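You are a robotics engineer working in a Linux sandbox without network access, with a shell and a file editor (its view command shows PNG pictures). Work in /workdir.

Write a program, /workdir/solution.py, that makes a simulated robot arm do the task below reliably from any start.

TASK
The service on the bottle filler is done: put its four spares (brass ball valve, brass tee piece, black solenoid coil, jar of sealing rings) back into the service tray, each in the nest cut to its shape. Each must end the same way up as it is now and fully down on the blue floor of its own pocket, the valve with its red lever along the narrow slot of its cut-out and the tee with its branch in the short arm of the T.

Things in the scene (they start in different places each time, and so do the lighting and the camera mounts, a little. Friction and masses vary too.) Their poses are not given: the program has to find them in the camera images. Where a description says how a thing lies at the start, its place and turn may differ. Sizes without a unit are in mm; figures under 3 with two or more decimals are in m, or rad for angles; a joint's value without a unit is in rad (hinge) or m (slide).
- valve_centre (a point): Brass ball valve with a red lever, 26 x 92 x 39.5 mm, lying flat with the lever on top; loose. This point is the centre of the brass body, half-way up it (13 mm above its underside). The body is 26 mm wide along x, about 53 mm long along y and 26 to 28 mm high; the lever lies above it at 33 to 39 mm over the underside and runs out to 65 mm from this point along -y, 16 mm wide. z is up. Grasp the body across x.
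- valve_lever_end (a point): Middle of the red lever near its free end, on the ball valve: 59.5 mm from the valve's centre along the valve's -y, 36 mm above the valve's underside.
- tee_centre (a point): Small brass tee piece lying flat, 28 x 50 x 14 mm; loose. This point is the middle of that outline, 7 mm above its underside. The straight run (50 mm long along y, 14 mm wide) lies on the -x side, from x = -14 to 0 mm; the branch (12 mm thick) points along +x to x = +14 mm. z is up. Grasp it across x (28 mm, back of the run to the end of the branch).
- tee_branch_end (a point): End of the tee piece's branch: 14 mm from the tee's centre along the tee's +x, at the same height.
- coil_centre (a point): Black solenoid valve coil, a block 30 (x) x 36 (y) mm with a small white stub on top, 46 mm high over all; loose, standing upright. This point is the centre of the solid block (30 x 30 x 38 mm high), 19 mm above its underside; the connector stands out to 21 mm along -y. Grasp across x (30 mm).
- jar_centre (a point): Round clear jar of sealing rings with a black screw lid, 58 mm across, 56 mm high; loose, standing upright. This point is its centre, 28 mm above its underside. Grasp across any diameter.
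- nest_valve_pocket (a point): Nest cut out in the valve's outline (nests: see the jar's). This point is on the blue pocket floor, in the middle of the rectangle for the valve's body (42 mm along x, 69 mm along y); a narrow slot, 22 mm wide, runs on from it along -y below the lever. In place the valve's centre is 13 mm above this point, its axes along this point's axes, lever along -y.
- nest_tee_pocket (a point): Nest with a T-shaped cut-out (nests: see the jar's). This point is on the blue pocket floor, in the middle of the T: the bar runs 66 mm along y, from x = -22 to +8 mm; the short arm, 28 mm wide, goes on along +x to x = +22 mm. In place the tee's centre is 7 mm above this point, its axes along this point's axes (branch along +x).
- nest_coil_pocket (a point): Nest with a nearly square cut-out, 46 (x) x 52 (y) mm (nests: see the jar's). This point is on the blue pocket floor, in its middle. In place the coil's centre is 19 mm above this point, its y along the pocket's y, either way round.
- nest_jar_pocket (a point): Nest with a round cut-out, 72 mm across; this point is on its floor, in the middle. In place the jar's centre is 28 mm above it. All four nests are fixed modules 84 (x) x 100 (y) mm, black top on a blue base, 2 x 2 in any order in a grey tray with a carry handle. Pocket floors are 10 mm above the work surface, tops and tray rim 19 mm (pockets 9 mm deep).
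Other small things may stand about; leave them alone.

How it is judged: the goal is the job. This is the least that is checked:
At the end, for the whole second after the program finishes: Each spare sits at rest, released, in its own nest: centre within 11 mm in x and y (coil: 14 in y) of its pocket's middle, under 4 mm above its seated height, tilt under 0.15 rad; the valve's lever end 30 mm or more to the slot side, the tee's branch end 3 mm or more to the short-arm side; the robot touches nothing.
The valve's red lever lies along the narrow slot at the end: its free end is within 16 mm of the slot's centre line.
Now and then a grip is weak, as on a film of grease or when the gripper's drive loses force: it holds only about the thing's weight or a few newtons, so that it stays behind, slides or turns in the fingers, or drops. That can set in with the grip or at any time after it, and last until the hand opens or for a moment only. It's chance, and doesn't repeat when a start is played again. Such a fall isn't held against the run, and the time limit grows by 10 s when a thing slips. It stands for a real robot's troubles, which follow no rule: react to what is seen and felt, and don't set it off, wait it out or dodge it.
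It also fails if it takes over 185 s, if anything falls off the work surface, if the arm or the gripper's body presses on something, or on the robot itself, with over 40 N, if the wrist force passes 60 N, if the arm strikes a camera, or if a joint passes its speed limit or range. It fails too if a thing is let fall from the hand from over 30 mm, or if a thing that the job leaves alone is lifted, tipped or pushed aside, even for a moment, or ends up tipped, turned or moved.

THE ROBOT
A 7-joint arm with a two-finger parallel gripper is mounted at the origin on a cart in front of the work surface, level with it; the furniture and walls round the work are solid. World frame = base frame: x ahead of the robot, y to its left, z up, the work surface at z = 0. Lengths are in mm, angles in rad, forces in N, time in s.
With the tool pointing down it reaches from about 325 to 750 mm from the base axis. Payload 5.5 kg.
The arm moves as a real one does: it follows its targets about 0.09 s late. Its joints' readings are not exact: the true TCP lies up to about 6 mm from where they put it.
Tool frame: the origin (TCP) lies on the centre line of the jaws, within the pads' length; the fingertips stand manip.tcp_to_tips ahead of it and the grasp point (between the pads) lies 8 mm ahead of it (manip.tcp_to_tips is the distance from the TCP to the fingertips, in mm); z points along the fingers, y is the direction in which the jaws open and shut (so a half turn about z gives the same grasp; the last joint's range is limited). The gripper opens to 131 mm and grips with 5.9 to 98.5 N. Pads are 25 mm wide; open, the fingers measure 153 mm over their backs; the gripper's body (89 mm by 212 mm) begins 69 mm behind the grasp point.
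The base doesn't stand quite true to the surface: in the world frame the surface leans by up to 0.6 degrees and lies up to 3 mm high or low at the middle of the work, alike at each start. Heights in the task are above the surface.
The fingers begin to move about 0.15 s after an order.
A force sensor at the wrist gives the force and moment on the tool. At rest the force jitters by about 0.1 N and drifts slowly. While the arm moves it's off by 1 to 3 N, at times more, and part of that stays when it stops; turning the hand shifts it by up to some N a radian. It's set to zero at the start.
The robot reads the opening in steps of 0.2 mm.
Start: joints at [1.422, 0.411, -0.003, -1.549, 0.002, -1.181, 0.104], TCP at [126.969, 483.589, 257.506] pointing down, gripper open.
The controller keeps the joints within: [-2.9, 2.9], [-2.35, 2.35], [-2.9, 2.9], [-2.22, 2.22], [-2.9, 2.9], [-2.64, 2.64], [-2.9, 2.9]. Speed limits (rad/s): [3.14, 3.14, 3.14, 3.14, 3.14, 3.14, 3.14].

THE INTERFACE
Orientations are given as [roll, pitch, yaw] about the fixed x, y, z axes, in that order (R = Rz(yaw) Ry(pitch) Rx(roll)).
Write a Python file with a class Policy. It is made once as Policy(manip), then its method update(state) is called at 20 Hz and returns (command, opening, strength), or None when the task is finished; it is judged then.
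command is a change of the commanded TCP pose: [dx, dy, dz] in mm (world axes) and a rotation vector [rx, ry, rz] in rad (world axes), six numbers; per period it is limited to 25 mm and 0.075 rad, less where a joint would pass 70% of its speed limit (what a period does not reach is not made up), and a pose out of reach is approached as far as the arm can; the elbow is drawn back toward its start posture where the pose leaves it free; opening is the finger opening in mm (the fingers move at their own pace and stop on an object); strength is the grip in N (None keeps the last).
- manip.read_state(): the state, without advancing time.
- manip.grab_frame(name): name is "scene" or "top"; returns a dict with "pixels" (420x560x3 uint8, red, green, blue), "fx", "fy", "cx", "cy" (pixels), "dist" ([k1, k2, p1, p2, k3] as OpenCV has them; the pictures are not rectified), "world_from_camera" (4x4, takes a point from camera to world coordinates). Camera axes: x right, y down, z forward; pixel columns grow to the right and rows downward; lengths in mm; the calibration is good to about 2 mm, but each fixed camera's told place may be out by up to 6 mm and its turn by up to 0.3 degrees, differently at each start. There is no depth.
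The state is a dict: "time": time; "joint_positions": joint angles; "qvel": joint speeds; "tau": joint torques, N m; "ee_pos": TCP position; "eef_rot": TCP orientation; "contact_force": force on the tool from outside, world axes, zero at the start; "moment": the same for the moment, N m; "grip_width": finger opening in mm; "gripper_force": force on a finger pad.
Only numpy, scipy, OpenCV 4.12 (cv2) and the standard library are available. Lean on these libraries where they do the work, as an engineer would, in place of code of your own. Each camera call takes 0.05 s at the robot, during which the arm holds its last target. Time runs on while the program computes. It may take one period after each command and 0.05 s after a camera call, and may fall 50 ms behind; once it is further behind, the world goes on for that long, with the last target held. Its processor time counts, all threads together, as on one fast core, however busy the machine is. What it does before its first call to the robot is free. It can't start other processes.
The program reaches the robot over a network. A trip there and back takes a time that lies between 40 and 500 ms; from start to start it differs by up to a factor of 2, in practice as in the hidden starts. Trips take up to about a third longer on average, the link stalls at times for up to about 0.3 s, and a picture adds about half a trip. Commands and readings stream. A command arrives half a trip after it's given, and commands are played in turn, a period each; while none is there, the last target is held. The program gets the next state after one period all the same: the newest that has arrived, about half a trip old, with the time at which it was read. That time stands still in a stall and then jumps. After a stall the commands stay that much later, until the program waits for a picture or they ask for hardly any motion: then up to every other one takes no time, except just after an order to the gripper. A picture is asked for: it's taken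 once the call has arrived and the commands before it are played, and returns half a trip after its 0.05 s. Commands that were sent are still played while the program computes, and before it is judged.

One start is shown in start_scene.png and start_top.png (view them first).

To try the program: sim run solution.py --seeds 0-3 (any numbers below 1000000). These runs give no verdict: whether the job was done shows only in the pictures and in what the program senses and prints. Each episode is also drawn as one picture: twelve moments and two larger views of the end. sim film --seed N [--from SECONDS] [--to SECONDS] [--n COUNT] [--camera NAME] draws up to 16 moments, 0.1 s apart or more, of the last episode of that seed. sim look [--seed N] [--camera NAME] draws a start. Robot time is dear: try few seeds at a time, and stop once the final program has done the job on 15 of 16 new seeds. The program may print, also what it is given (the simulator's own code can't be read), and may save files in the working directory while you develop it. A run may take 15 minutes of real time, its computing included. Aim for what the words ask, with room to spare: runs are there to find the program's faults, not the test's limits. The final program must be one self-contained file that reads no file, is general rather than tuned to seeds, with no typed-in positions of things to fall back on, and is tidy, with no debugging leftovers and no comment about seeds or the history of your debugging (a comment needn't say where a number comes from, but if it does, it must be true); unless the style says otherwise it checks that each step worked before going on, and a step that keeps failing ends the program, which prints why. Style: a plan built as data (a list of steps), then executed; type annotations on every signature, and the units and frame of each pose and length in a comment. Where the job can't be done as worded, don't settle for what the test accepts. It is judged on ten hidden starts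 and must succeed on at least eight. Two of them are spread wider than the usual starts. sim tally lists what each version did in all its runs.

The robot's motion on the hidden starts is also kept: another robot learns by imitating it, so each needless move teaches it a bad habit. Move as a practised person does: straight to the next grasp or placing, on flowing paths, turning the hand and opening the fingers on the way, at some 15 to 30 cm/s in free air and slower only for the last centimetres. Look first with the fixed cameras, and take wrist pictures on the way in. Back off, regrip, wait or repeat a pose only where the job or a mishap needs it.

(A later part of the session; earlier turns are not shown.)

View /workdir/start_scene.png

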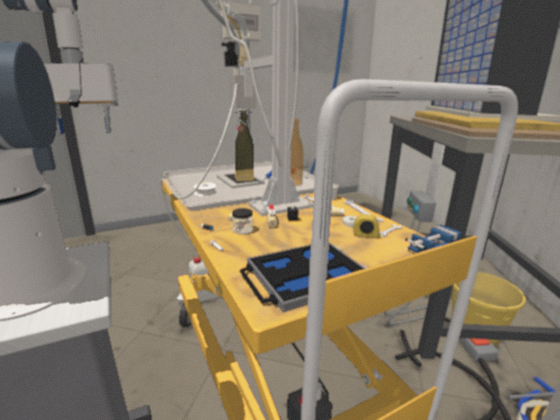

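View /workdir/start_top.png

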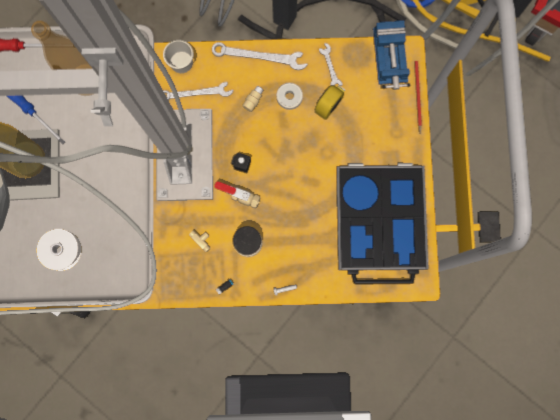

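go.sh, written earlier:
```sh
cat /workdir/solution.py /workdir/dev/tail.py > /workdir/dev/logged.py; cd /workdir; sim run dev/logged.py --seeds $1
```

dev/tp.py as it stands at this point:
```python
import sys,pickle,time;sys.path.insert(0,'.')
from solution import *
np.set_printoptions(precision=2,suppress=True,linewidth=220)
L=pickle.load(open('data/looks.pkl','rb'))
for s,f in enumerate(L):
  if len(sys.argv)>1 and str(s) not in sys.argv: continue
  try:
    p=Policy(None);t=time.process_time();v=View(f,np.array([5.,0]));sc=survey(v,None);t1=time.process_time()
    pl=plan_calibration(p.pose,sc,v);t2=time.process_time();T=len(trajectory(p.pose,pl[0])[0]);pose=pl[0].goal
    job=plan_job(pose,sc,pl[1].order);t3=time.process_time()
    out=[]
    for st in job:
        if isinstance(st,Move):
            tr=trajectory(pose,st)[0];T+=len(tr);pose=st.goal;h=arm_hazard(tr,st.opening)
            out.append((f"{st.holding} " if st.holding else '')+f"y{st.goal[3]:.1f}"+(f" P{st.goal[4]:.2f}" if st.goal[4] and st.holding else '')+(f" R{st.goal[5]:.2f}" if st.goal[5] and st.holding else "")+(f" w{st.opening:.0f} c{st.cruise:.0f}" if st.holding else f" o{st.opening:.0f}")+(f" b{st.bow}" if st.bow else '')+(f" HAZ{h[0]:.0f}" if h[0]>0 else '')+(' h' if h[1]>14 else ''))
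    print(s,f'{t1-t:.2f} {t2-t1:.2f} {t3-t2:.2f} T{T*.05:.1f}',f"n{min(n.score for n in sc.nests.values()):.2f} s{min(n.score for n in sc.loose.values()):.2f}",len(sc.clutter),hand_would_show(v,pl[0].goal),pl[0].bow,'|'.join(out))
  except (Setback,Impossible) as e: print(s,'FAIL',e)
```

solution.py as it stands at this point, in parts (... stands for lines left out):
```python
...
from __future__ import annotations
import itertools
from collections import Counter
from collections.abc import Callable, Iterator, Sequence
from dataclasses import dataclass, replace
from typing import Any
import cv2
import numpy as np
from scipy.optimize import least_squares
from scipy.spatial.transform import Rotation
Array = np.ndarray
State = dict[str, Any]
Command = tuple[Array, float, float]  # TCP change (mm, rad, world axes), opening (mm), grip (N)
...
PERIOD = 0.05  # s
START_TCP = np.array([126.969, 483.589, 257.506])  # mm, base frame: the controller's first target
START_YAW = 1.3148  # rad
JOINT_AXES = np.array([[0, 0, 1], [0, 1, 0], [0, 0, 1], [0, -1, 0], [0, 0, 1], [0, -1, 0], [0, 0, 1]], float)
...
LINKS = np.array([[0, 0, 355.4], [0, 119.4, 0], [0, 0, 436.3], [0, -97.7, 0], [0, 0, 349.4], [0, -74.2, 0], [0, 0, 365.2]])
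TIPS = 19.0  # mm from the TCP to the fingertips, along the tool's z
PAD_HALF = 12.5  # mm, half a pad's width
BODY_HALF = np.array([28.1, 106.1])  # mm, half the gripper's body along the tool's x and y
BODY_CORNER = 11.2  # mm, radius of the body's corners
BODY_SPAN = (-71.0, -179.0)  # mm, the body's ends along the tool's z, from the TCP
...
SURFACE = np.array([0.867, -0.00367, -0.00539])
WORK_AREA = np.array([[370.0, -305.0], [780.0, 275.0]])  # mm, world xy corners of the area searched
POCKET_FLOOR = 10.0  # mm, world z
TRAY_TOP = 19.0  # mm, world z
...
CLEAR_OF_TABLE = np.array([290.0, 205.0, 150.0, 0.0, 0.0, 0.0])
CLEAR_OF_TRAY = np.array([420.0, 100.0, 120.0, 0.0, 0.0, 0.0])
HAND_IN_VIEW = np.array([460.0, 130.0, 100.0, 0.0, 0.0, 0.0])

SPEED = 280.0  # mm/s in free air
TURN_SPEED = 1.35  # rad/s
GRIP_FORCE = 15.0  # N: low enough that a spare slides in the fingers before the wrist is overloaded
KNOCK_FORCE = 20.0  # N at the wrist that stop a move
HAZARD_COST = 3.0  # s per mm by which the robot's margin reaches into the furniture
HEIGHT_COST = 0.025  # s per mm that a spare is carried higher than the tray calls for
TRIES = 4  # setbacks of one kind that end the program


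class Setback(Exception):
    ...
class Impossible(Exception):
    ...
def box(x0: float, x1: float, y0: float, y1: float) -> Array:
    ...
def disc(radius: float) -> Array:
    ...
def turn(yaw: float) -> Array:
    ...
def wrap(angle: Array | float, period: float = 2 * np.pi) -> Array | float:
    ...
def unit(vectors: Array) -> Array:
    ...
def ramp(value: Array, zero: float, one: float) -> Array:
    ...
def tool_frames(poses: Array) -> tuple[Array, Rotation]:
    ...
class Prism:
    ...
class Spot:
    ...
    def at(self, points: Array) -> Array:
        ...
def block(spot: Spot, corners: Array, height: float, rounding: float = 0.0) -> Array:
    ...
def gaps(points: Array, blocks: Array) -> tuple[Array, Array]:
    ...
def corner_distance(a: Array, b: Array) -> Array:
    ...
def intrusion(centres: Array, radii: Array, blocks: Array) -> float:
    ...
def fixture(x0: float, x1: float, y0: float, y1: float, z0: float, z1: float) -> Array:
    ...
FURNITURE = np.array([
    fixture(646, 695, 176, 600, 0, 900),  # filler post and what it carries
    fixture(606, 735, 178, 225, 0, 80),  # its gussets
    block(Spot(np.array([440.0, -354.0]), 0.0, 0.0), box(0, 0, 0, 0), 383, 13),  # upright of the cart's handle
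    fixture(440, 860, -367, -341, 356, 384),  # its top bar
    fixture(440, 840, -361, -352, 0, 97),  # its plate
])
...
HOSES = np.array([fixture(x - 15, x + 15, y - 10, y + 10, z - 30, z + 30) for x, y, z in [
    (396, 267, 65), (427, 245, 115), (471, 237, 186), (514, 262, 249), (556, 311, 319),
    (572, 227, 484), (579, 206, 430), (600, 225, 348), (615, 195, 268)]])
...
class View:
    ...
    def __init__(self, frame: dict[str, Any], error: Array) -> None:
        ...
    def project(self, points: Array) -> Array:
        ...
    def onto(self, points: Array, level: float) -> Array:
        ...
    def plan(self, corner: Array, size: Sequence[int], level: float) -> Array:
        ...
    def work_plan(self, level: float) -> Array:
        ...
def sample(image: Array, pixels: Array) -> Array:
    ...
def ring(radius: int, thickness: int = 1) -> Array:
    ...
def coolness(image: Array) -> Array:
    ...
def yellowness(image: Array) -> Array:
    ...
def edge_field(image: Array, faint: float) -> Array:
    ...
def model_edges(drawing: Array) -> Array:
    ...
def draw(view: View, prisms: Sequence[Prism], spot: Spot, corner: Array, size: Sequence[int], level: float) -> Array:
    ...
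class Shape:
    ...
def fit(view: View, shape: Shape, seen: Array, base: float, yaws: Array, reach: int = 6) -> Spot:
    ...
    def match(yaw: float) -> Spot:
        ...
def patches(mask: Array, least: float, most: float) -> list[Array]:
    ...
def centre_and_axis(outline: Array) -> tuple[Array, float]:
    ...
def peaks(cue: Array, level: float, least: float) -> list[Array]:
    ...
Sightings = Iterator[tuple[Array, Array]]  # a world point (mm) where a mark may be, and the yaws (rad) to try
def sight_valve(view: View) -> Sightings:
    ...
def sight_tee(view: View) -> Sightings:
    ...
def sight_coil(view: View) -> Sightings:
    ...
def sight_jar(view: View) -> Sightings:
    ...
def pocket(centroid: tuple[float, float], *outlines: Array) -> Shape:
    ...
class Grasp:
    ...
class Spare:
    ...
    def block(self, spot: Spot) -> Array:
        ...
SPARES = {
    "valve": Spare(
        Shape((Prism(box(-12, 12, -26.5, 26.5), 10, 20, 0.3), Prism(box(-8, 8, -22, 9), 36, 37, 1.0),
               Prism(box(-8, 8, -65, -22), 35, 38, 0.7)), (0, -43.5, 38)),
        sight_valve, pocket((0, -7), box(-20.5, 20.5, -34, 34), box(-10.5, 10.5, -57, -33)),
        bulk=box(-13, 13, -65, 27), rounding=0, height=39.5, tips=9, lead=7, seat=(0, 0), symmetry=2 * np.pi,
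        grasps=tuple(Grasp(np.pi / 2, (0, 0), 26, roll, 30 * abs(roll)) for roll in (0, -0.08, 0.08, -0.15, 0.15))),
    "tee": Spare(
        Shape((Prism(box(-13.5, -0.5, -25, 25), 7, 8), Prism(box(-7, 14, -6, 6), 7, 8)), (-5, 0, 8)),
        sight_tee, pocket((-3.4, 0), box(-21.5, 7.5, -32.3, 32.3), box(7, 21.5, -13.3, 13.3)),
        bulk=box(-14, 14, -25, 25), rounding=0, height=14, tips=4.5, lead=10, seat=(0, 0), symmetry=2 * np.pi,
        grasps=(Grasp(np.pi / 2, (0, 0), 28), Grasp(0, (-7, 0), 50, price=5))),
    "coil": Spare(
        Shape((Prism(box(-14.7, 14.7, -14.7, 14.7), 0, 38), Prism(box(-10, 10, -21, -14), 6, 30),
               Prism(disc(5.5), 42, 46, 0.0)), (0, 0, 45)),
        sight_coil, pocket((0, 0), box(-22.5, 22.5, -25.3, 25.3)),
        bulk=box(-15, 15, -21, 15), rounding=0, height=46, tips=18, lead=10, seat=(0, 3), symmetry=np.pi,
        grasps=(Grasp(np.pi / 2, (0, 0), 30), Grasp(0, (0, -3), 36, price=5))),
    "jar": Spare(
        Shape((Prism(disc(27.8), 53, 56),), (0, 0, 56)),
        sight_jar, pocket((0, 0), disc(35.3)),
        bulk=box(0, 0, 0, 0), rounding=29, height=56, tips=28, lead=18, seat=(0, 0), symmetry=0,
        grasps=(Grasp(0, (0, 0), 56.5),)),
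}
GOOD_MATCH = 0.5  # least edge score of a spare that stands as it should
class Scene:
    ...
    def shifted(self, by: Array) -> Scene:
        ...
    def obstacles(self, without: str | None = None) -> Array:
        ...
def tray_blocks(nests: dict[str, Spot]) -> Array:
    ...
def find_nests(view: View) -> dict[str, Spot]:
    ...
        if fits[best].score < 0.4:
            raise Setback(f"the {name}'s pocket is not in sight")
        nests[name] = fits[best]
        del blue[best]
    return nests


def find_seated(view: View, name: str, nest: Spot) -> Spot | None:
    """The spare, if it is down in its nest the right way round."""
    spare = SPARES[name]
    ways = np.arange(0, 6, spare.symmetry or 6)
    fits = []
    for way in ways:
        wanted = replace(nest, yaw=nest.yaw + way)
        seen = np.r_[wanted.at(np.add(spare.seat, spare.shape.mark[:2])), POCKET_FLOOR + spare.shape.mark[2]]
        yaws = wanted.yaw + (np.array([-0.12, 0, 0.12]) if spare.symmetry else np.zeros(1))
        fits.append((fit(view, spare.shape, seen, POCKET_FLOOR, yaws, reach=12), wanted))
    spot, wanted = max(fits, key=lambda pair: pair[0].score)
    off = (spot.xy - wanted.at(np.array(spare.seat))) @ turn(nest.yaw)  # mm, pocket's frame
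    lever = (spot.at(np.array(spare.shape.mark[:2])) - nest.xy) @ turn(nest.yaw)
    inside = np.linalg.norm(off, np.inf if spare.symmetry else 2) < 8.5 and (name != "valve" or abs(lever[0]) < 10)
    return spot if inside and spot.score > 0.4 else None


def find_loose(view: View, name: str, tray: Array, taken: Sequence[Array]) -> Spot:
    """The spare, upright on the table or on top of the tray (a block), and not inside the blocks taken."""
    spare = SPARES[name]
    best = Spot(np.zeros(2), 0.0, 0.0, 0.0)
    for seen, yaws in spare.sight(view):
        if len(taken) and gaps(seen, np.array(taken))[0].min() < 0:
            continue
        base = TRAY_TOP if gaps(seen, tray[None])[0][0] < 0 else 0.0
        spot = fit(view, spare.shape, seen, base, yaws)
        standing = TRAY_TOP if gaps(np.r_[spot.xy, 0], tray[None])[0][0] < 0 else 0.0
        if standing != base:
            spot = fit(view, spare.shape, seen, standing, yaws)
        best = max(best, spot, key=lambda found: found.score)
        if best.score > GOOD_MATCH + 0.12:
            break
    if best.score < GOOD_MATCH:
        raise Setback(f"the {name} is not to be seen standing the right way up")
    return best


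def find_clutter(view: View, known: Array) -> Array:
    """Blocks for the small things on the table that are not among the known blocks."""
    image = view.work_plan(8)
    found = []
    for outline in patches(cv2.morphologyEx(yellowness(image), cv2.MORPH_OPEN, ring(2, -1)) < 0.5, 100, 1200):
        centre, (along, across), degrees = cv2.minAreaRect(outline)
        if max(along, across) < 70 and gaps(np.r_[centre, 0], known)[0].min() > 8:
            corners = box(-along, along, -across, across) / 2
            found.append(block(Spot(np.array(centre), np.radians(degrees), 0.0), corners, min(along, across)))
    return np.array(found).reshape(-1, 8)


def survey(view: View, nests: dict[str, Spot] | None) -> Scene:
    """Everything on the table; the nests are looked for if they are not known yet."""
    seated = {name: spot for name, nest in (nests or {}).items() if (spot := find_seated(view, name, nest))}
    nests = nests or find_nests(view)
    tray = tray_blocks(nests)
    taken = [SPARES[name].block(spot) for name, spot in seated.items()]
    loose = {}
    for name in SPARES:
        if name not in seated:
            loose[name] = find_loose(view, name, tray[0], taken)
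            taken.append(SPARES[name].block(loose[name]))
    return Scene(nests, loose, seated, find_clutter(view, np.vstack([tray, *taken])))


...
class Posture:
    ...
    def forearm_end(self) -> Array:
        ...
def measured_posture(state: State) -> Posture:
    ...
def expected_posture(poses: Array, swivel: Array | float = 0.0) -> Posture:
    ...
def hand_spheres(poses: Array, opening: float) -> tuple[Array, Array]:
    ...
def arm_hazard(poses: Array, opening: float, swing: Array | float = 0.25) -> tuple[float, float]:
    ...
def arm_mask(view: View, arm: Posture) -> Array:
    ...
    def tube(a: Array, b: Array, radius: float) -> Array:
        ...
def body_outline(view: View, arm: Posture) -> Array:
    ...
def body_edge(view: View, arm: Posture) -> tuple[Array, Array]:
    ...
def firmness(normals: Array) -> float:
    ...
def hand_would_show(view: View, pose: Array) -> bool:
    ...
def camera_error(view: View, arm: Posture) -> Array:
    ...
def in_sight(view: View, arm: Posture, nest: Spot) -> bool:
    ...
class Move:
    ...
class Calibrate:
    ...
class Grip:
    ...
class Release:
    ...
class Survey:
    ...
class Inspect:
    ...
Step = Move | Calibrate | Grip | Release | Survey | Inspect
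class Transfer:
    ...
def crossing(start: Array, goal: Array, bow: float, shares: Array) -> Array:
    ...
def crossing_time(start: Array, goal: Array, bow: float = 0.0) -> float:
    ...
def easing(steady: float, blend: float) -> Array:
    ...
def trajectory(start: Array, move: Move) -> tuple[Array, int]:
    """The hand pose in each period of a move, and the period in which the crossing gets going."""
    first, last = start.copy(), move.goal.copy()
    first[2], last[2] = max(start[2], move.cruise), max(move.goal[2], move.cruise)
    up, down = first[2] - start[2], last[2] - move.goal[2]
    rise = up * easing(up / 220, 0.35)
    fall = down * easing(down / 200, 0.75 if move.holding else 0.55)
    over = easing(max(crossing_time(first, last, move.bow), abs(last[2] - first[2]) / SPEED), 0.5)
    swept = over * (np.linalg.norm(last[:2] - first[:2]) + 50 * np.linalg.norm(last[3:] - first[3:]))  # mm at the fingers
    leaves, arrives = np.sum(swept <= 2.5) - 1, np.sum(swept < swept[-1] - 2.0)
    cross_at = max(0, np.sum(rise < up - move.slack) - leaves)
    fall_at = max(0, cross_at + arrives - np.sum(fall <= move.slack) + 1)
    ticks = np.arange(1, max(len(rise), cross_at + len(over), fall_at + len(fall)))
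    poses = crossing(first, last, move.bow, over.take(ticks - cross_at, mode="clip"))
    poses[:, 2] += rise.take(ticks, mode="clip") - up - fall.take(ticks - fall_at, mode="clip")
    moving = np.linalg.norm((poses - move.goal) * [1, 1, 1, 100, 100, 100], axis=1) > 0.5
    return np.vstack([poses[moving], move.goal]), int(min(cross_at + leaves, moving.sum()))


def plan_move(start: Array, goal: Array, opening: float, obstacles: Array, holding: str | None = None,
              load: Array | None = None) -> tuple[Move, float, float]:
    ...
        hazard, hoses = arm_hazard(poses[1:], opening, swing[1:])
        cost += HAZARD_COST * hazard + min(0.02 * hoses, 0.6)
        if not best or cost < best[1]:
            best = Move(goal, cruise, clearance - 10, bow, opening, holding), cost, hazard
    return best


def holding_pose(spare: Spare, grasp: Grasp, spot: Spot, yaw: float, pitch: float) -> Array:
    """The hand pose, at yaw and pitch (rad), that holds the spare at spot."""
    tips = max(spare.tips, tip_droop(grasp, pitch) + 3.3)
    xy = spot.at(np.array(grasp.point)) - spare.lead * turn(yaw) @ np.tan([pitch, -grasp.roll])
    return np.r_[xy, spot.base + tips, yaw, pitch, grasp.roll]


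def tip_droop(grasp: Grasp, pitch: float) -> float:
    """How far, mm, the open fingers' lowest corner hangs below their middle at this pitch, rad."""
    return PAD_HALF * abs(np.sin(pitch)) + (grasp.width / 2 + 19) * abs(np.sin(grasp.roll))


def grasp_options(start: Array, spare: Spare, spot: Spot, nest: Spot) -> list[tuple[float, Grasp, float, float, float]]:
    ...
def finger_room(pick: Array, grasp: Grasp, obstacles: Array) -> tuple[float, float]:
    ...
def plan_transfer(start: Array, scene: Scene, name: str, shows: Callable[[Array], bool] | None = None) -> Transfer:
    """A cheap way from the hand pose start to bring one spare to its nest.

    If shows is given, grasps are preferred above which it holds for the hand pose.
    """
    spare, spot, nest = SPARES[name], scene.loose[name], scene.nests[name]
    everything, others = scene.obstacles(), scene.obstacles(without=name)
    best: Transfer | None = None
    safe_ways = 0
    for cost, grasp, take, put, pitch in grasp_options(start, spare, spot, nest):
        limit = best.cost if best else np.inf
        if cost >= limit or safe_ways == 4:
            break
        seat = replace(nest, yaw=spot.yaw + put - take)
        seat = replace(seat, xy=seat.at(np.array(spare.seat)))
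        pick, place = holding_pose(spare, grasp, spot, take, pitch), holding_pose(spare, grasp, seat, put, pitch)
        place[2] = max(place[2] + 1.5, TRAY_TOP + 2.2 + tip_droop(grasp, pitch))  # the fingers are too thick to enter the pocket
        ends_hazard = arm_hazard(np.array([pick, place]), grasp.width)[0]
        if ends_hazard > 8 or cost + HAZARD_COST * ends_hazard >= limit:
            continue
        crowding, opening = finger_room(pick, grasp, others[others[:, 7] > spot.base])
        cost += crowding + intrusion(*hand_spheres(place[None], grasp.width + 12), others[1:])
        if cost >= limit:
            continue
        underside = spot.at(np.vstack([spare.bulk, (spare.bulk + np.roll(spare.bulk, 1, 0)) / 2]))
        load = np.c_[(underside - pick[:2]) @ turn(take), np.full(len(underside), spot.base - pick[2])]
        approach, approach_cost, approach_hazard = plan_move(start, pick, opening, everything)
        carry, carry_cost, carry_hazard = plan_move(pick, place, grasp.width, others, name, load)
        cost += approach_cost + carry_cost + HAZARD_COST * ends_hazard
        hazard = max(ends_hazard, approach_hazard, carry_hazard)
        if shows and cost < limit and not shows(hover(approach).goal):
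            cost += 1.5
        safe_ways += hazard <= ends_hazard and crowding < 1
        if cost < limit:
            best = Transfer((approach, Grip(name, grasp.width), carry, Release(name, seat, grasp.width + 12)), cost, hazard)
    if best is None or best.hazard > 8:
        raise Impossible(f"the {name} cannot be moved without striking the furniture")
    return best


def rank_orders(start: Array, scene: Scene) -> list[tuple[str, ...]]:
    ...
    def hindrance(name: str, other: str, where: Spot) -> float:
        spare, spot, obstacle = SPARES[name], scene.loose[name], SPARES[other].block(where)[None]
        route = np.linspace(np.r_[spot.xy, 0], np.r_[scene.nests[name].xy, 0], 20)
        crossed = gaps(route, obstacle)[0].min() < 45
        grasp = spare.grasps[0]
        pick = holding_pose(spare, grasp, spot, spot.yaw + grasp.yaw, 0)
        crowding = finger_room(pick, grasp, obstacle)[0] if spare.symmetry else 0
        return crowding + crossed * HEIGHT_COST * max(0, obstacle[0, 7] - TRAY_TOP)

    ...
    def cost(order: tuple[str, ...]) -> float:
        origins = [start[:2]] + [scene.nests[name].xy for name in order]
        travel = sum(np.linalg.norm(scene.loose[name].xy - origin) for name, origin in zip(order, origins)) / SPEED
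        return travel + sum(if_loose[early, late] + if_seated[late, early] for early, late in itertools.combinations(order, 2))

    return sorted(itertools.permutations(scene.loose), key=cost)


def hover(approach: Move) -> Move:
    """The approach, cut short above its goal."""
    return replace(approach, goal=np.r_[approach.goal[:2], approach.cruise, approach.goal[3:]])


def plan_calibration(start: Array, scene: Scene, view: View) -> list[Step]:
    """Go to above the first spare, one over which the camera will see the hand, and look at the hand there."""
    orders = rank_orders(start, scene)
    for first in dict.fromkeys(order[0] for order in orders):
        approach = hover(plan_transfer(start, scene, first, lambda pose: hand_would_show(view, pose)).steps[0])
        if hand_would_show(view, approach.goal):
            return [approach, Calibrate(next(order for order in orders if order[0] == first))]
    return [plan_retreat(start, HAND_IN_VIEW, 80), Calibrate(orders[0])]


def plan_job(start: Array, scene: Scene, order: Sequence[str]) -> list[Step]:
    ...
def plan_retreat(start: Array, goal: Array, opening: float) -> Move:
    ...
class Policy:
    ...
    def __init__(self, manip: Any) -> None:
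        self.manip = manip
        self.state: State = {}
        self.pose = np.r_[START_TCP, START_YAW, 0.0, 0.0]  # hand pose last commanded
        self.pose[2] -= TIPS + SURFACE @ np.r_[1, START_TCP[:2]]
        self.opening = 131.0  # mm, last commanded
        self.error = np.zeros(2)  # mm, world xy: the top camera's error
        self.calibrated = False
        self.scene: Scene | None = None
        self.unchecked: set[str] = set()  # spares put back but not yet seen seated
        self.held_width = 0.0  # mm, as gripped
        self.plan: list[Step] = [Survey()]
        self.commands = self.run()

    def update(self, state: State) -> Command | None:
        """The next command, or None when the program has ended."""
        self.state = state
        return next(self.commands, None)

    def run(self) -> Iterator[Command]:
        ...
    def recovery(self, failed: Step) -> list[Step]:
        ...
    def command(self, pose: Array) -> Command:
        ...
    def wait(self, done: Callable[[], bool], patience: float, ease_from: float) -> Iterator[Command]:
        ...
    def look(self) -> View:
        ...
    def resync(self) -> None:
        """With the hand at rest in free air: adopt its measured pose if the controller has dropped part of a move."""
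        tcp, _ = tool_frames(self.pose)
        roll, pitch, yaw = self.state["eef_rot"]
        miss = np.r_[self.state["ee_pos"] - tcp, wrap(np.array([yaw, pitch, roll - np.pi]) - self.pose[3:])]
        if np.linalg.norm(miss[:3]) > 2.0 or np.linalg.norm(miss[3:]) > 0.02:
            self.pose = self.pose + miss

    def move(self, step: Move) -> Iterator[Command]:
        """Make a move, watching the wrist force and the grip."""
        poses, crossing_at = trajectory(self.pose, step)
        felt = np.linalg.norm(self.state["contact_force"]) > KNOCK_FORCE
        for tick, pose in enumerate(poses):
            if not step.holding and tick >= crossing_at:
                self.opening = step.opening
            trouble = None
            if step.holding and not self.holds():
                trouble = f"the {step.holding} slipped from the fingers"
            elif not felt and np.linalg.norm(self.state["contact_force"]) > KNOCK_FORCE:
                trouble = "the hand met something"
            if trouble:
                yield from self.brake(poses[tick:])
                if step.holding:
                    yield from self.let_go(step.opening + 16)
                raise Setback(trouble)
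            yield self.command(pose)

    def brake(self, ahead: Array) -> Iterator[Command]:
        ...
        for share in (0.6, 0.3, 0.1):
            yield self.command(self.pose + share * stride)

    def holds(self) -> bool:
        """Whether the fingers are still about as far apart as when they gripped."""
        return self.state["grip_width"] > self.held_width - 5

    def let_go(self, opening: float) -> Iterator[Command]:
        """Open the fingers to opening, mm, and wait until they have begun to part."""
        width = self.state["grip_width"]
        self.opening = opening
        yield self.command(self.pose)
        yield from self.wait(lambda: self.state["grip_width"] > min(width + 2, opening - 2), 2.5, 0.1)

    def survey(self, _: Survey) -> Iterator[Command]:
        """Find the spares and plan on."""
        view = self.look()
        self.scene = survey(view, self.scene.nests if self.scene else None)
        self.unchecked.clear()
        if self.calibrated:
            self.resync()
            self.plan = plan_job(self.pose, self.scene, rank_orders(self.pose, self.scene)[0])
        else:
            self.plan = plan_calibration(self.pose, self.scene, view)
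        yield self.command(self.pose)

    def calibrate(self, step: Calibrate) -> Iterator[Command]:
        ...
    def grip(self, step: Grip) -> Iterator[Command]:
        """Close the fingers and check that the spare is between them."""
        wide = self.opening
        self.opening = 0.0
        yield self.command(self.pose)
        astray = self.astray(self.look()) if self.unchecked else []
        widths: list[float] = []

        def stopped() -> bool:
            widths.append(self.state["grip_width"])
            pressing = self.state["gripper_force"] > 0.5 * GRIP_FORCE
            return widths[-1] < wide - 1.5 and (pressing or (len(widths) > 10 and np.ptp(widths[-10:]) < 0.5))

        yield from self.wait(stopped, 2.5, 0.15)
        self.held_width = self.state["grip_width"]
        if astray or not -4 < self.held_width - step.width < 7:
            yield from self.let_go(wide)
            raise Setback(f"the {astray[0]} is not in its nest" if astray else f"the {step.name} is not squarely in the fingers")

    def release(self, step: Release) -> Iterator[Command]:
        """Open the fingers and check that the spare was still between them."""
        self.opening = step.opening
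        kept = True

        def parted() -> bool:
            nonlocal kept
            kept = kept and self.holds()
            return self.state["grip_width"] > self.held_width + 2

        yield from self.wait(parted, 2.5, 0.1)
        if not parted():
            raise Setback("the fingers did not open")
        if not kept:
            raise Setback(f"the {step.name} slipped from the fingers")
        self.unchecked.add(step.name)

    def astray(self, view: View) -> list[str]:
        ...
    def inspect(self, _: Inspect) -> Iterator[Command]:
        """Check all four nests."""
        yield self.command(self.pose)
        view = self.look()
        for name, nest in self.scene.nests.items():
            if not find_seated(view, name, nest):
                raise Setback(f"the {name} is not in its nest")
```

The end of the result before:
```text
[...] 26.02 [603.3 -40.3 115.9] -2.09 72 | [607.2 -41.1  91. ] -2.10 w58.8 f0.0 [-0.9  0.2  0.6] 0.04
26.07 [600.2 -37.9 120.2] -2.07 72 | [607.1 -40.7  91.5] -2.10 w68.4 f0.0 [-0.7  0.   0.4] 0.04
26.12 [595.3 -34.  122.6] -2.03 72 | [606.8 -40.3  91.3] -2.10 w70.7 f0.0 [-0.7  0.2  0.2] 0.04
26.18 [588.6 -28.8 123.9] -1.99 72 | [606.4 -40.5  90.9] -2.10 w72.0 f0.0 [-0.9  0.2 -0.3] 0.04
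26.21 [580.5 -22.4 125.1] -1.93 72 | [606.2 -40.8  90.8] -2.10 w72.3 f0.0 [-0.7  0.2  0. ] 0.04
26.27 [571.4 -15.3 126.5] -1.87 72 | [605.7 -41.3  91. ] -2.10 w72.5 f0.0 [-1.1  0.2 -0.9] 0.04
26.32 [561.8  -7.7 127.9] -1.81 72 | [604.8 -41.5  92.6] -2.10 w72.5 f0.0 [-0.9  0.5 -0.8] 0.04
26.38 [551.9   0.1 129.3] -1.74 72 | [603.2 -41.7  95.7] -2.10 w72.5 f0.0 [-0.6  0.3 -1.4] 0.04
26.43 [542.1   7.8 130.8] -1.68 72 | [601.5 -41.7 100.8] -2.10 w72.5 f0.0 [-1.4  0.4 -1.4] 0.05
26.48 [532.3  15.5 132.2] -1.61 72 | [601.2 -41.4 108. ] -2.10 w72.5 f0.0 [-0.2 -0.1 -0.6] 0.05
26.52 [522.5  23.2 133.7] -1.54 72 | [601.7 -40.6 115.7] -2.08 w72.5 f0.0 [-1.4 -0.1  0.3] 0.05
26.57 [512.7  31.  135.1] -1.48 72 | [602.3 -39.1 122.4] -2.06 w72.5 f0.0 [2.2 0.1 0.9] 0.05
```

```bash
cd /workdir; python3 - <<'E'
s=open('solution.py').read()
def rep(a,b,n=1):
    global s
    assert s.count(a)==n,(a,s.count(a)); s=s.replace(a,b)
def between(a,b,new):
    global s
    i=s.index(a);j=s.index(b,i);s=s[:i]+new+s[j:]
rep("KNOCK_FORCE = 20.0","KNOCK_FORCE = 30.0")
rep("0.75 if move.holding else 0.55","0.9 if move.holding else 0.6")
rep("/ SPEED), 0.5)","/ SPEED), 0.7)")
between("def hover(","def plan_calibration",'''def hover(approach: Move) -> Move:
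    """The approach, ended while it is coming down and still well above the spare."""
    goal = np.r_[approach.goal[:2], approach.cruise - 8, approach.goal[3:]]
    return replace(approach, goal=goal, cruise=approach.cruise + 15, slack=5.0)


''')
# seated / loose detection
between("def find_seated(","def find_clutter",'''def find_seated(view: View, name: str, nest: Spot) -> Spot | None:
    """The spare, if it is down in its nest the right way round."""
    spare = SPARES[name]
    mark = np.array(spare.shape.mark[:2])
    fits = []
    for way in np.arange(0, 6, spare.symmetry or 6):
        wanted = replace(nest, yaw=nest.yaw + way)
        seen = np.r_[wanted.at(spare.seat + mark), POCKET_FLOOR + spare.shape.mark[2]]
        yaws = wanted.yaw + (np.array([-0.12, 0, 0.12]) if spare.symmetry else np.zeros(1))
        fits.append((fit(view, spare.shape, seen, POCKET_FLOOR, yaws, reach=12), wanted))
    spot, wanted = max(fits, key=lambda pair: pair[0].score)
    off = (spot.xy - wanted.at(np.array(spare.seat))) @ turn(nest.yaw)  # mm, pocket's frame
    mark_aside = ((spot.at(mark) - nest.xy) @ turn(nest.yaw))[0]  # mm; on the valve the mark is the lever
    inside = np.linalg.norm(off, np.inf if spare.symmetry else 2) < 8.5 and (name != "valve" or abs(mark_aside) < 10)
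    window = nest.xy - 70, (140, 140), POCKET_FLOOR
    hides_floor = np.quantile(coolness(view.plan(*window))[draw(view, spare.shape.prisms, spot, *window) > 0.25], 0.7) < 0.12
    return spot if inside and hides_floor and spot.score > 0.4 else None


def support(spot: Spot, nests: dict[str, Spot]) -> float:
    """World z, mm, of the underside of a spare that lies at spot: on the table, on the tray, or in or astride a pocket."""
    if gaps(np.r_[spot.xy, 0], tray_blocks(nests)[:1])[0][0] > 0:
        return 0.0
    pockets = [nest.at(prism.outline).astype(np.float32) for name, nest in nests.items() for prism in SPARES[name].pocket.prisms]
    sunk = [any(cv2.pointPolygonTest(outline, tuple(point), False) > 0 for outline in pockets)
            for point in spot.at(box(-11, 11, -15, 15))]
    return TRAY_TOP - (TRAY_TOP - POCKET_FLOOR) * float(np.mean(sunk))


def find_loose(view: View, name: str, nests: dict[str, Spot], taken: Sequence[Array]) -> Spot:
    """The spare, upright on the table or on the tray, and not inside the blocks taken."""
    spare = SPARES[name]
    best = Spot(np.zeros(2), 0.0, 0.0, 0.0)
    for seen, yaws in spare.sight(view):
        if len(taken) and gaps(seen, np.array(taken))[0].min() < 0:
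            continue
        spot = fit(view, spare.shape, seen, 0.0, yaws)
        if base := support(spot, nests):
            spot = fit(view, spare.shape, seen, base, yaws)
        best = max(best, spot, key=lambda found: found.score)
        if best.score > GOOD_MATCH + 0.12:
            break
    if best.score < GOOD_MATCH:
        raise Setback(f"the {name} is not to be seen standing the right way up")
    return best


''')
rep('''    tray = tray_blocks(nests)
''','');rep("find_loose(view, name, tray[0], taken)","find_loose(view, name, nests, taken)");rep("np.vstack([tray, *taken])","np.vstack([tray_blocks(nests), *taken])")
between("def holding_pose(","def tip_droop",'''def holding_pose(spare: Spare, grasp: Grasp, spot: Spot, yaw: float, pitch: float, tips: float) -> Array:
    """The hand pose, at yaw and pitch (rad), that holds the spare at spot with the fingertips tips (mm) above its underside.

    The fingers are too thick to enter a pocket: there they stay above the tray's top.
    """
    xy = spot.at(np.array(grasp.point)) - spare.lead * turn(yaw) @ np.tan([pitch, -grasp.roll])
    lowest = TRAY_TOP + 2.2 if spot.base else 3.3
    return np.r_[xy, max(spot.base + tips, lowest + tip_droop(grasp, pitch)), yaw, pitch, grasp.roll]


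''')
between("        pick, place = holding_pose","        ends_hazard =",'''        pick = holding_pose(spare, grasp, spot, take, pitch, spare.tips)
        place = holding_pose(spare, grasp, seat, put, pitch, pick[2] - spot.base + 1.5)
''')
rep("spot.yaw + grasp.yaw, 0)","spot.yaw + grasp.yaw, 0, spare.tips)")
rep('''        crossed = gaps(route, obstacle)[0].min() < 45
''','''        room = gaps(route, obstacle)[0]
        crossed, in_the_nest = room.min() < 45, where.base > 0 and room[-1, 0] < 32
''')
rep("return crowding + crossed *","return crowding + 100 * in_the_nest + crossed *")
between("    def wait(","    def look(",'''    def wait(self, done: Callable[[], bool], patience: float) -> Iterator[Command]:
        """Hold still until done, or for patience, s."""
        for _ in range(round(patience / PERIOD)):
            if done():
                return
            yield self.command(self.pose)

    def pause(self, duration: float) -> Iterator[Command]:
        """Hold still for duration, s."""
        yield from self.wait(lambda: False, duration)

    def work_fingers(self, opening: float, acting: float) -> Iterator[Command]:
        """Order the opening, mm, give the fingers acting, s, and then ease the hand up.

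        A hand that has just come down sags a few mm while its joints' friction turns round.
        """
        self.opening = opening
        yield from self.pause(acting)
        for _ in range(3):
            yield self.command(self.pose + [0, 0, 1.2, 0, 0, 0])

    def fingers_stopped(self, since: float) -> Callable[[], bool]:
        """A test of whether the fingers, closing from the opening since (mm), have met something or each other."""
        widths: list[float] = []

        def stopped() -> bool:
            widths.append(self.state["grip_width"])
            pressing = self.state["gripper_force"] > 0.5 * GRIP_FORCE
            still = len(widths) > 10 and np.ptp(widths[-10:]) < 0.5
            return widths[-1] < since - 1.5 and (pressing or still or widths[-1] < EMPTY)

        return stopped

''')
rep("KNOCK_FORCE = ","EMPTY = 4.0  # mm: fingers closer than this hold nothing\nKNOCK_FORCE = ")
rep("np.linalg.norm(miss[:3]) > 2.0 or np.linalg.norm(miss[3:]) > 0.02","np.linalg.norm(miss[:3]) > 7.0 or np.linalg.norm(miss[3:]) > 0.04")
rep('''                if step.holding:
                    yield from self.let_go(step.opening + 16)
''','''                if step.holding:
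                    yield from self.unload(step)
''')
between("    def let_go(","    def survey(self",'''    def unload(self, carry: Move) -> Iterator[Command]:
        """After a carry was broken off: take whatever still hangs in the fingers back to where it lay, and open them."""
        if not self.holds():
            yield from self.wait(self.fingers_stopped(self.held_width), 1.0)
        if self.state["grip_width"] > EMPTY:
            spare, back = SPARES[carry.holding], self.gripped_at.copy()
            back[2] += 2.0 if self.holds() else spare.height - spare.tips - 3
            for pose in trajectory(self.pose, replace(carry, goal=back, cruise=carry.cruise + 10, bow=-carry.bow / 2))[0]:
                yield self.command(pose)
            yield from self.let_go(carry.opening + 16)
        self.opening = carry.opening + 16

    def let_go(self, opening: float) -> Iterator[Command]:
        """Open the fingers to opening, mm, and wait until they have begun to part."""
        width = self.state["grip_width"]
        yield from self.work_fingers(opening, 0.1)
        yield from self.wait(lambda: self.state["grip_width"] > min(width + 2, opening - 2), 2.5)

''')
rep('''        yield self.command(self.pose)
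        view = self.look()
        self.resync()
''','''        yield from self.pause(0.2)
        view = self.look()
        self.resync()
''')
between("        wide = self.opening\n        self.opening = 0.0","        if astray or",'''        wide, self.gripped_at = self.opening, self.pose
        yield from self.pause(0.1)
        yield from self.work_fingers(0.0, 0.2)
        astray = self.astray(self.look()) if self.unchecked else []
        yield from self.wait(self.fingers_stopped(wide), 2.5)
        self.held_width = self.state["grip_width"]
''')
between("        self.opening = step.opening\n        kept = True","        self.unchecked.add",'''        self.narrowest = self.state["grip_width"]
        yield from self.pause(0.05)
        yield from self.work_fingers(step.opening, 0.1)
        yield from self.wait(lambda: self.state["grip_width"] > self.held_width + 2, 2.5)
        if self.state["grip_width"] <= self.held_width + 2:
            raise Setback("the fingers did not open")
        if not self.holds():
            raise Setback(f"the {step.name} slipped from the fingers")
''')
rep('''        self.narrowest = self.state["grip_width"]
        yield from self.pause(0.05)''','''        yield from self.pause(0.05)''')
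rep('''        self.held_width = self.state["grip_width"]
''','''        self.held_width = self.narrowest = self.state["grip_width"]
''')
rep('''        """Whether the fingers are still about as far apart as when they gripped."""
        return self.state["grip_width"] > self.held_width - 5''','''        """Whether the fingers have stayed about as far apart as when they gripped."""
        return self.narrowest > self.held_width - 5''')
rep('''        self.held_width = 0.0  # mm, as gripped
''','''        self.gripped_at = self.pose  # hand pose of the last grip
        self.held_width = 0.0  # mm, opening as gripped
        self.narrowest = 0.0  # mm, least opening since then
''')
rep('''        self.state = state
        return next''','''        self.state = state
        self.narrowest = min(self.narrowest, state["grip_width"])
        return next''')
rep('''        """Check all four nests."""
        yield self.command(self.pose)
''','''        """Check all four nests."""
        yield self.command(self.pose)
''')
open('solution.py','w').write(s)
E
cat > dev/te.py <<'E'
import sys,pickle,glob;sys.path.insert(0,'.')
from solution import *
import solution
bad=0
for s,f in enumerate(pickle.load(open('data/looks.pkl','rb'))):
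    v=View(f,np.zeros(2));N=find_nests(v)
    for n in N:
        if find_seated(v,n,N[n]): print('empty nest taken for full',s,n)
for fn in sorted(glob.glob('data/r_*')):
    D=pickle.load(open(fn,'rb'));v=View(D['fr'][-1][0],D['error']);N={n:Spot(*k,10.) for n,k in D['nests'].items()};o=[]
    for n in N:
        p=find_seated(v,n,N[n])
        try: l=find_loose(v,n,N,[]);l=f"{l.score:.2f} z{l.base:.0f} d{np.linalg.norm(l.xy-p.xy):.0f}"
        except Exception as e: l='-'
        w=N[n].xy-70,(140,140),10
        o.append(f"{n} {p and round(p.score,2)} q{p and np.quantile(coolness(v.plan(*w))[draw(v,SPARES[n].shape.prisms,p,*w)>.25],.7).round(2):.2f} loose {l}")
        for m in N:
            if m!=n and find_seated(v,m,N[n]): print('confused',m,'in',n)
    print(fn,' | '.join(o))
E
python3 dev/te.py; python3 dev/tp.py | grep -E "FAIL|False"; bash dev/go.sh 16,14,23,26
```

```text
confused coil in tee
seed 16: ran (30.87 s, 0.99 s of it while the program computed)
  peaks (forces smoothed over 0.04 s; joint_speed as a share of its limit): {'wrist_N': 3.47, 'joint_speed': 0.41}
  printed:
    4.6 camera error [-0.5 -1.4]
    6.1 grip coil w=29.9 f=15.0 pose=[489.48  -1.24  21.6   -0.95   0.     0.  ] miss=[-1.5 -0.3 -5.8] F=[-0.2  1.7 -2.3] q7=0.87 unchecked=set()
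    8.5 release coil miss=[ 0.6 -0.3 -2.9] Fmax=[-0.9  1.3 -1.7] q7=-0.06
    11.8 grip tee w=49.7 f=15.0 pose=[700.31  85.51   9.87   1.19  -0.24   0.  ] miss=[-0.4  0.3 -1.8] F=[ 0.1  0.  -1.2] q7=-1.01 unchecked=set()
    15.4 release tee miss=[-0.3 -0.1 -5.2] Fmax=[1.1 2.9 2.9] q7=1.60
    18.7 grip valve w=25.6 f=14.9 pose=[422.26 166.72  12.6   -1.54   0.     0.  ] miss=[-0.4 -0.3 -1.6] F=[-0.2  2.3 -1.6] q7=1.87 unchecked=set()
    21.6 release valve miss=[-0.5 -0.  -4.4] Fmax=[ 1.   1.9 -2.5] q7=2.71
    24.6 grip jar w=57.1 f=15.0 pose=[524.06  70.26  31.6   -2.     0.     0.  ] miss=[-1.1 -0.7 -2.3] F=[ 0.5  1.9 -0.3] q7=2.23 unchecked=set()
    27.0 release jar miss=[ 0.1 -0.  -3.4] Fmax=[-0.3  2.4 -1. ] q7=1.90
    29.1 s: all four spares are seen seated in their nests
    /workdir/data/r_922447580.pkl
    maxF 4.7 at 20.2; nearest furniture (np.float64(23.6), 0, 14.4); q3 -0.49; max|q| [1.42 1.08 0.5  1.88 0.34 1.18 2.73]
        coil (array([ 0.5, -3. ]), -0.12, 0.75)
        tee (array([-3.7,  0.1]), 0.0, 0.95)
        valve (array([-0.5, -1. ]), 0.02, 1.02)
        jar (array([-0.3,  1. ]), -1.63, 0.72)
seed 14: ran (34.63 s, 1.12 s of it while the program computed)
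  peaks (forces smoothed over 0.04 s; joint_speed as a share of its limit): {'wrist_N': 6.7, 'joint_speed': 0.51}
  printed:
    5.6 camera error [ 1.3 10.5]
    7.4 grip valve w=25.8 f=15.0 pose=[646.89  56.22  12.6    2.39  -0.16   0.  ] miss=[-0.   0.5 -3.8] F=[ 0.5 -0.1  0.3] q7=-2.22 unchecked=set()
    10.9 release valve miss=[-1.5  0.  -5.1] Fmax=[-0.   0.9 -2.6] q7=-0.76
    14.9 grip tee w=28.0 f=15.0 pose=[685.25 -34.03   8.1   -2.16   0.     0.  ] miss=[0.5 0.1 0.2] F=[ 0.2  0.3 -1.1] q7=2.10 unchecked=set()
    18.3 release tee miss=[-0.3  0.2 -3.3] Fmax=[-1.   2.  -1.7] q7=-0.33
    21.4 grip jar w=56.6 f=15.0 pose=[542.38 -16.54  31.6    0.15   0.     0.  ] miss=[-1.3  0.  -2.2] F=[ 0.1  0.2 -1. ] q7=-0.02 unchecked=set()
    23.9 release jar miss=[ 1.6  1.  -3.2] Fmax=[-0.9  0.3 -1.1] q7=-0.33
    27.5 grip coil w=29.9 f=15.0 pose=[428.06 104.18  21.6   -0.93   0.     0.  ] miss=[-0.4 -0.4 -1.3] F=[ 0.2  0.5 -1.4] q7=1.11 unchecked=set()
    30.3 release coil miss=[ 0.3  0.1 -3.1] Fmax=[ 0.7  1.1 -1.4] q7=-0.17
    32.8 s: all four spares are seen seated in their nests
    /workdir/data/r_922447825.pkl
    maxF 3.8 at 9.9; nearest furniture (np.float64(14.1), 0, 7.8); q3 -0.42; max|q| [1.42 1.16 0.42 2.01 0.47 1.22 2.26]
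        valve (array([ 0.7, -2.6]), -0.04, 0.88)
        tee (array([3.4, 4.7]), 0.04, 0.98)
        jar (array([4. , 2.3]), -1.42, 0.78)
        coil (array([ 0.3, -2.4]), 0.0, 0.72)
seed 23: ran (30.39 s, 1.09 s of it while the program computed)
  peaks (forces smoothed over 0.04 s; joint_speed as a share of its limit): {'wrist_N': 5.54, 'joint_speed': 0.46}
  printed:
    5.0 camera error [ 1.3 -0.7]
    7.8 grip tee w=49.7 f=15.0 pose=[666.43  95.42   9.87   1.79  -0.24   0.  ] miss=[ 0.6  0.3 -3.3] F=[-0.2  0.7 -0.5] q7=-1.56 unchecked=set()
    10.8 release tee miss=[-0.  -0.8 -3.4] Fmax=[-0.2  1.  -0.4] q7=-1.72
    13.9 grip coil w=29.9 f=15.0 pose=[449.72   9.07  21.6    0.43   0.     0.  ] miss=[-0.3 -0.2 -1.3] F=[-0.3 -1.4 -1.6] q7=-0.47 unchecked=set()
    16.2 release coil miss=[-0.9  0.1 -5.3] Fmax=[-1.4 -2.1 -2. ] q7=-0.17
    19.2 grip jar w=56.0 f=15.0 pose=[523.95  85.61  31.6   -0.16   0.     0.  ] miss=[ 0.1 -0.1 -1.1] F=[-1.  -2.3 -0.2] q7=0.37 unchecked=set()
    21.7 release jar miss=[ 0.4 -0.  -3.2] Fmax=[-1.7 -2.2 -1.2] q7=0.13
    24.4 grip valve w=25.6 f=14.9 pose=[617.29  -3.3   12.6   -0.8    0.     0.  ] miss=[-0.3  0.2 -2. ] F=[-1.4 -1.8 -2.2] q7=0.89 unchecked={'jar'}
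    26.5 release valve miss=[-1.2  0.2 -3.4] Fmax=[-1.7 -2.1 -3.5] q7=0.16
    28.6 s: all four spares are seen seated in their nests
    /workdir/data/r_922447621.pkl
    maxF 5.4 at 24.9; nearest furniture (np.float64(10.4), 0, 4.5); q3 -0.23; max|q| [1.42 0.96 0.55 1.9  0.34 1.18 1.72]
        tee (array([-0.4,  4.2]), -0.02, 0.98)
        coil (array([-1.6, -0.6]), -0.06, 0.75)
        jar (array([1.3, 1.7]), -1.73, 0.85)
        valve (array([-2.5,  1. ]), 0.0, 0.96)
seed 26: ran (29.86 s, 1.03 s of it while the program computed)
  peaks (forces smoothed over 0.04 s; joint_speed as a share of its limit): {'wrist_N': 3.8, 'joint_speed': 0.49}
  printed:
    4.6 camera error [-2.2  7.5]
    6.1 grip jar w=57.1 f=15.0 pose=[569.25  32.68  31.6    0.91   0.     0.  ] miss=[-0.4 -0.1 -4.6] F=[-0.3  0.5  3.8] q7=-0.78 unchecked=set()
    8.6 release jar miss=[ 0.4  0.1 -3.5] Fmax=[ 0.6  0.3 -1.2] q7=-1.04
    11.5 grip tee w=27.8 f=14.9 pose=[655.41  20.04   8.1    0.82  -0.08   0.  ] miss=[-0.9 -0.7 -3.1] F=[ 0.7 -0.1  0.4] q7=-0.70 unchecked=set()
    13.7 release tee miss=[-0.5 -0.3 -4. ] Fmax=[-0.1  0.1 -1.2] q7=-0.32
    16.0 grip coil w=29.9 f=14.9 pose=[501.88  -3.46  21.6    0.64   0.     0.  ] miss=[-2.4 -0.1 -2.8] F=[ 0.3  0.2 -1.3] q7=-0.54 unchecked={'tee'}
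    18.2 release coil miss=[-0.1 -0.  -4.1] Fmax=[-0.  -0.6 -2. ] q7=-0.14
    22.1 grip valve w=25.8 f=15.0 pose=[482.25 167.68  12.6   -2.31   0.     0.  ] miss=[0.9 0.2 0.3] F=[ 0.4  0.  -2.1] q7=2.48 unchecked=set()
    25.6 release valve miss=[ 0.8 -0.1 -2.4] Fmax=[-0.9  0.6 -2.8] q7=-0.13
    28.1 s: all four spares are seen seated in their nests
    /workdir/data/r_922447761.pkl
    maxF 4.6 at 22.6; nearest furniture (np.float64(32.2), 0, 12.1); q3 -0.43; max|q| [1.42 0.95 0.43 1.93 0.41 1.18 2.51]
        jar (array([-2.3,  2.3]), -1.49, 0.63)
        tee (array([3.7, 0.3]), -0.08, 0.95)
        coil (array([ 1. , -0.1]), -0.02, 0.87)
        valve (array([-1.9, -1.4]), -0.02, 0.94)
seed 14 drawn, picture: /workdir/pics/film_16_14.png
seed 16 drawn, picture: /workdir/pics/film_16_16.png
seed 23 drawn, picture: /workdir/pics/film_16_23.png
seed 26 drawn, picture: /workdir/pics/film_16_26.png
4 run
Traceback (most recent call last):
  File "/workdir/dev/te.py", line 16, in <module>
    o.append(f"{n} {p and round(p.score,2)} q{p and np.quantile(coolness(v.plan(*w))[draw(v,SPARES[n].shape.prisms,p,*w)>.25],.7).round(2):.2f} loose {l}")
                                             ^^^^^^^^^^^^^^^^^^^^^^^^^^^^^^^^^^^^^^^^^^^^^^^^^^^^^^^^^^^^^^^^^^^^^^^^^^^^^^^^^^^^^^^^^^^^^^^^^^
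TypeError: unsupported format string passed to NoneType.__format__
```

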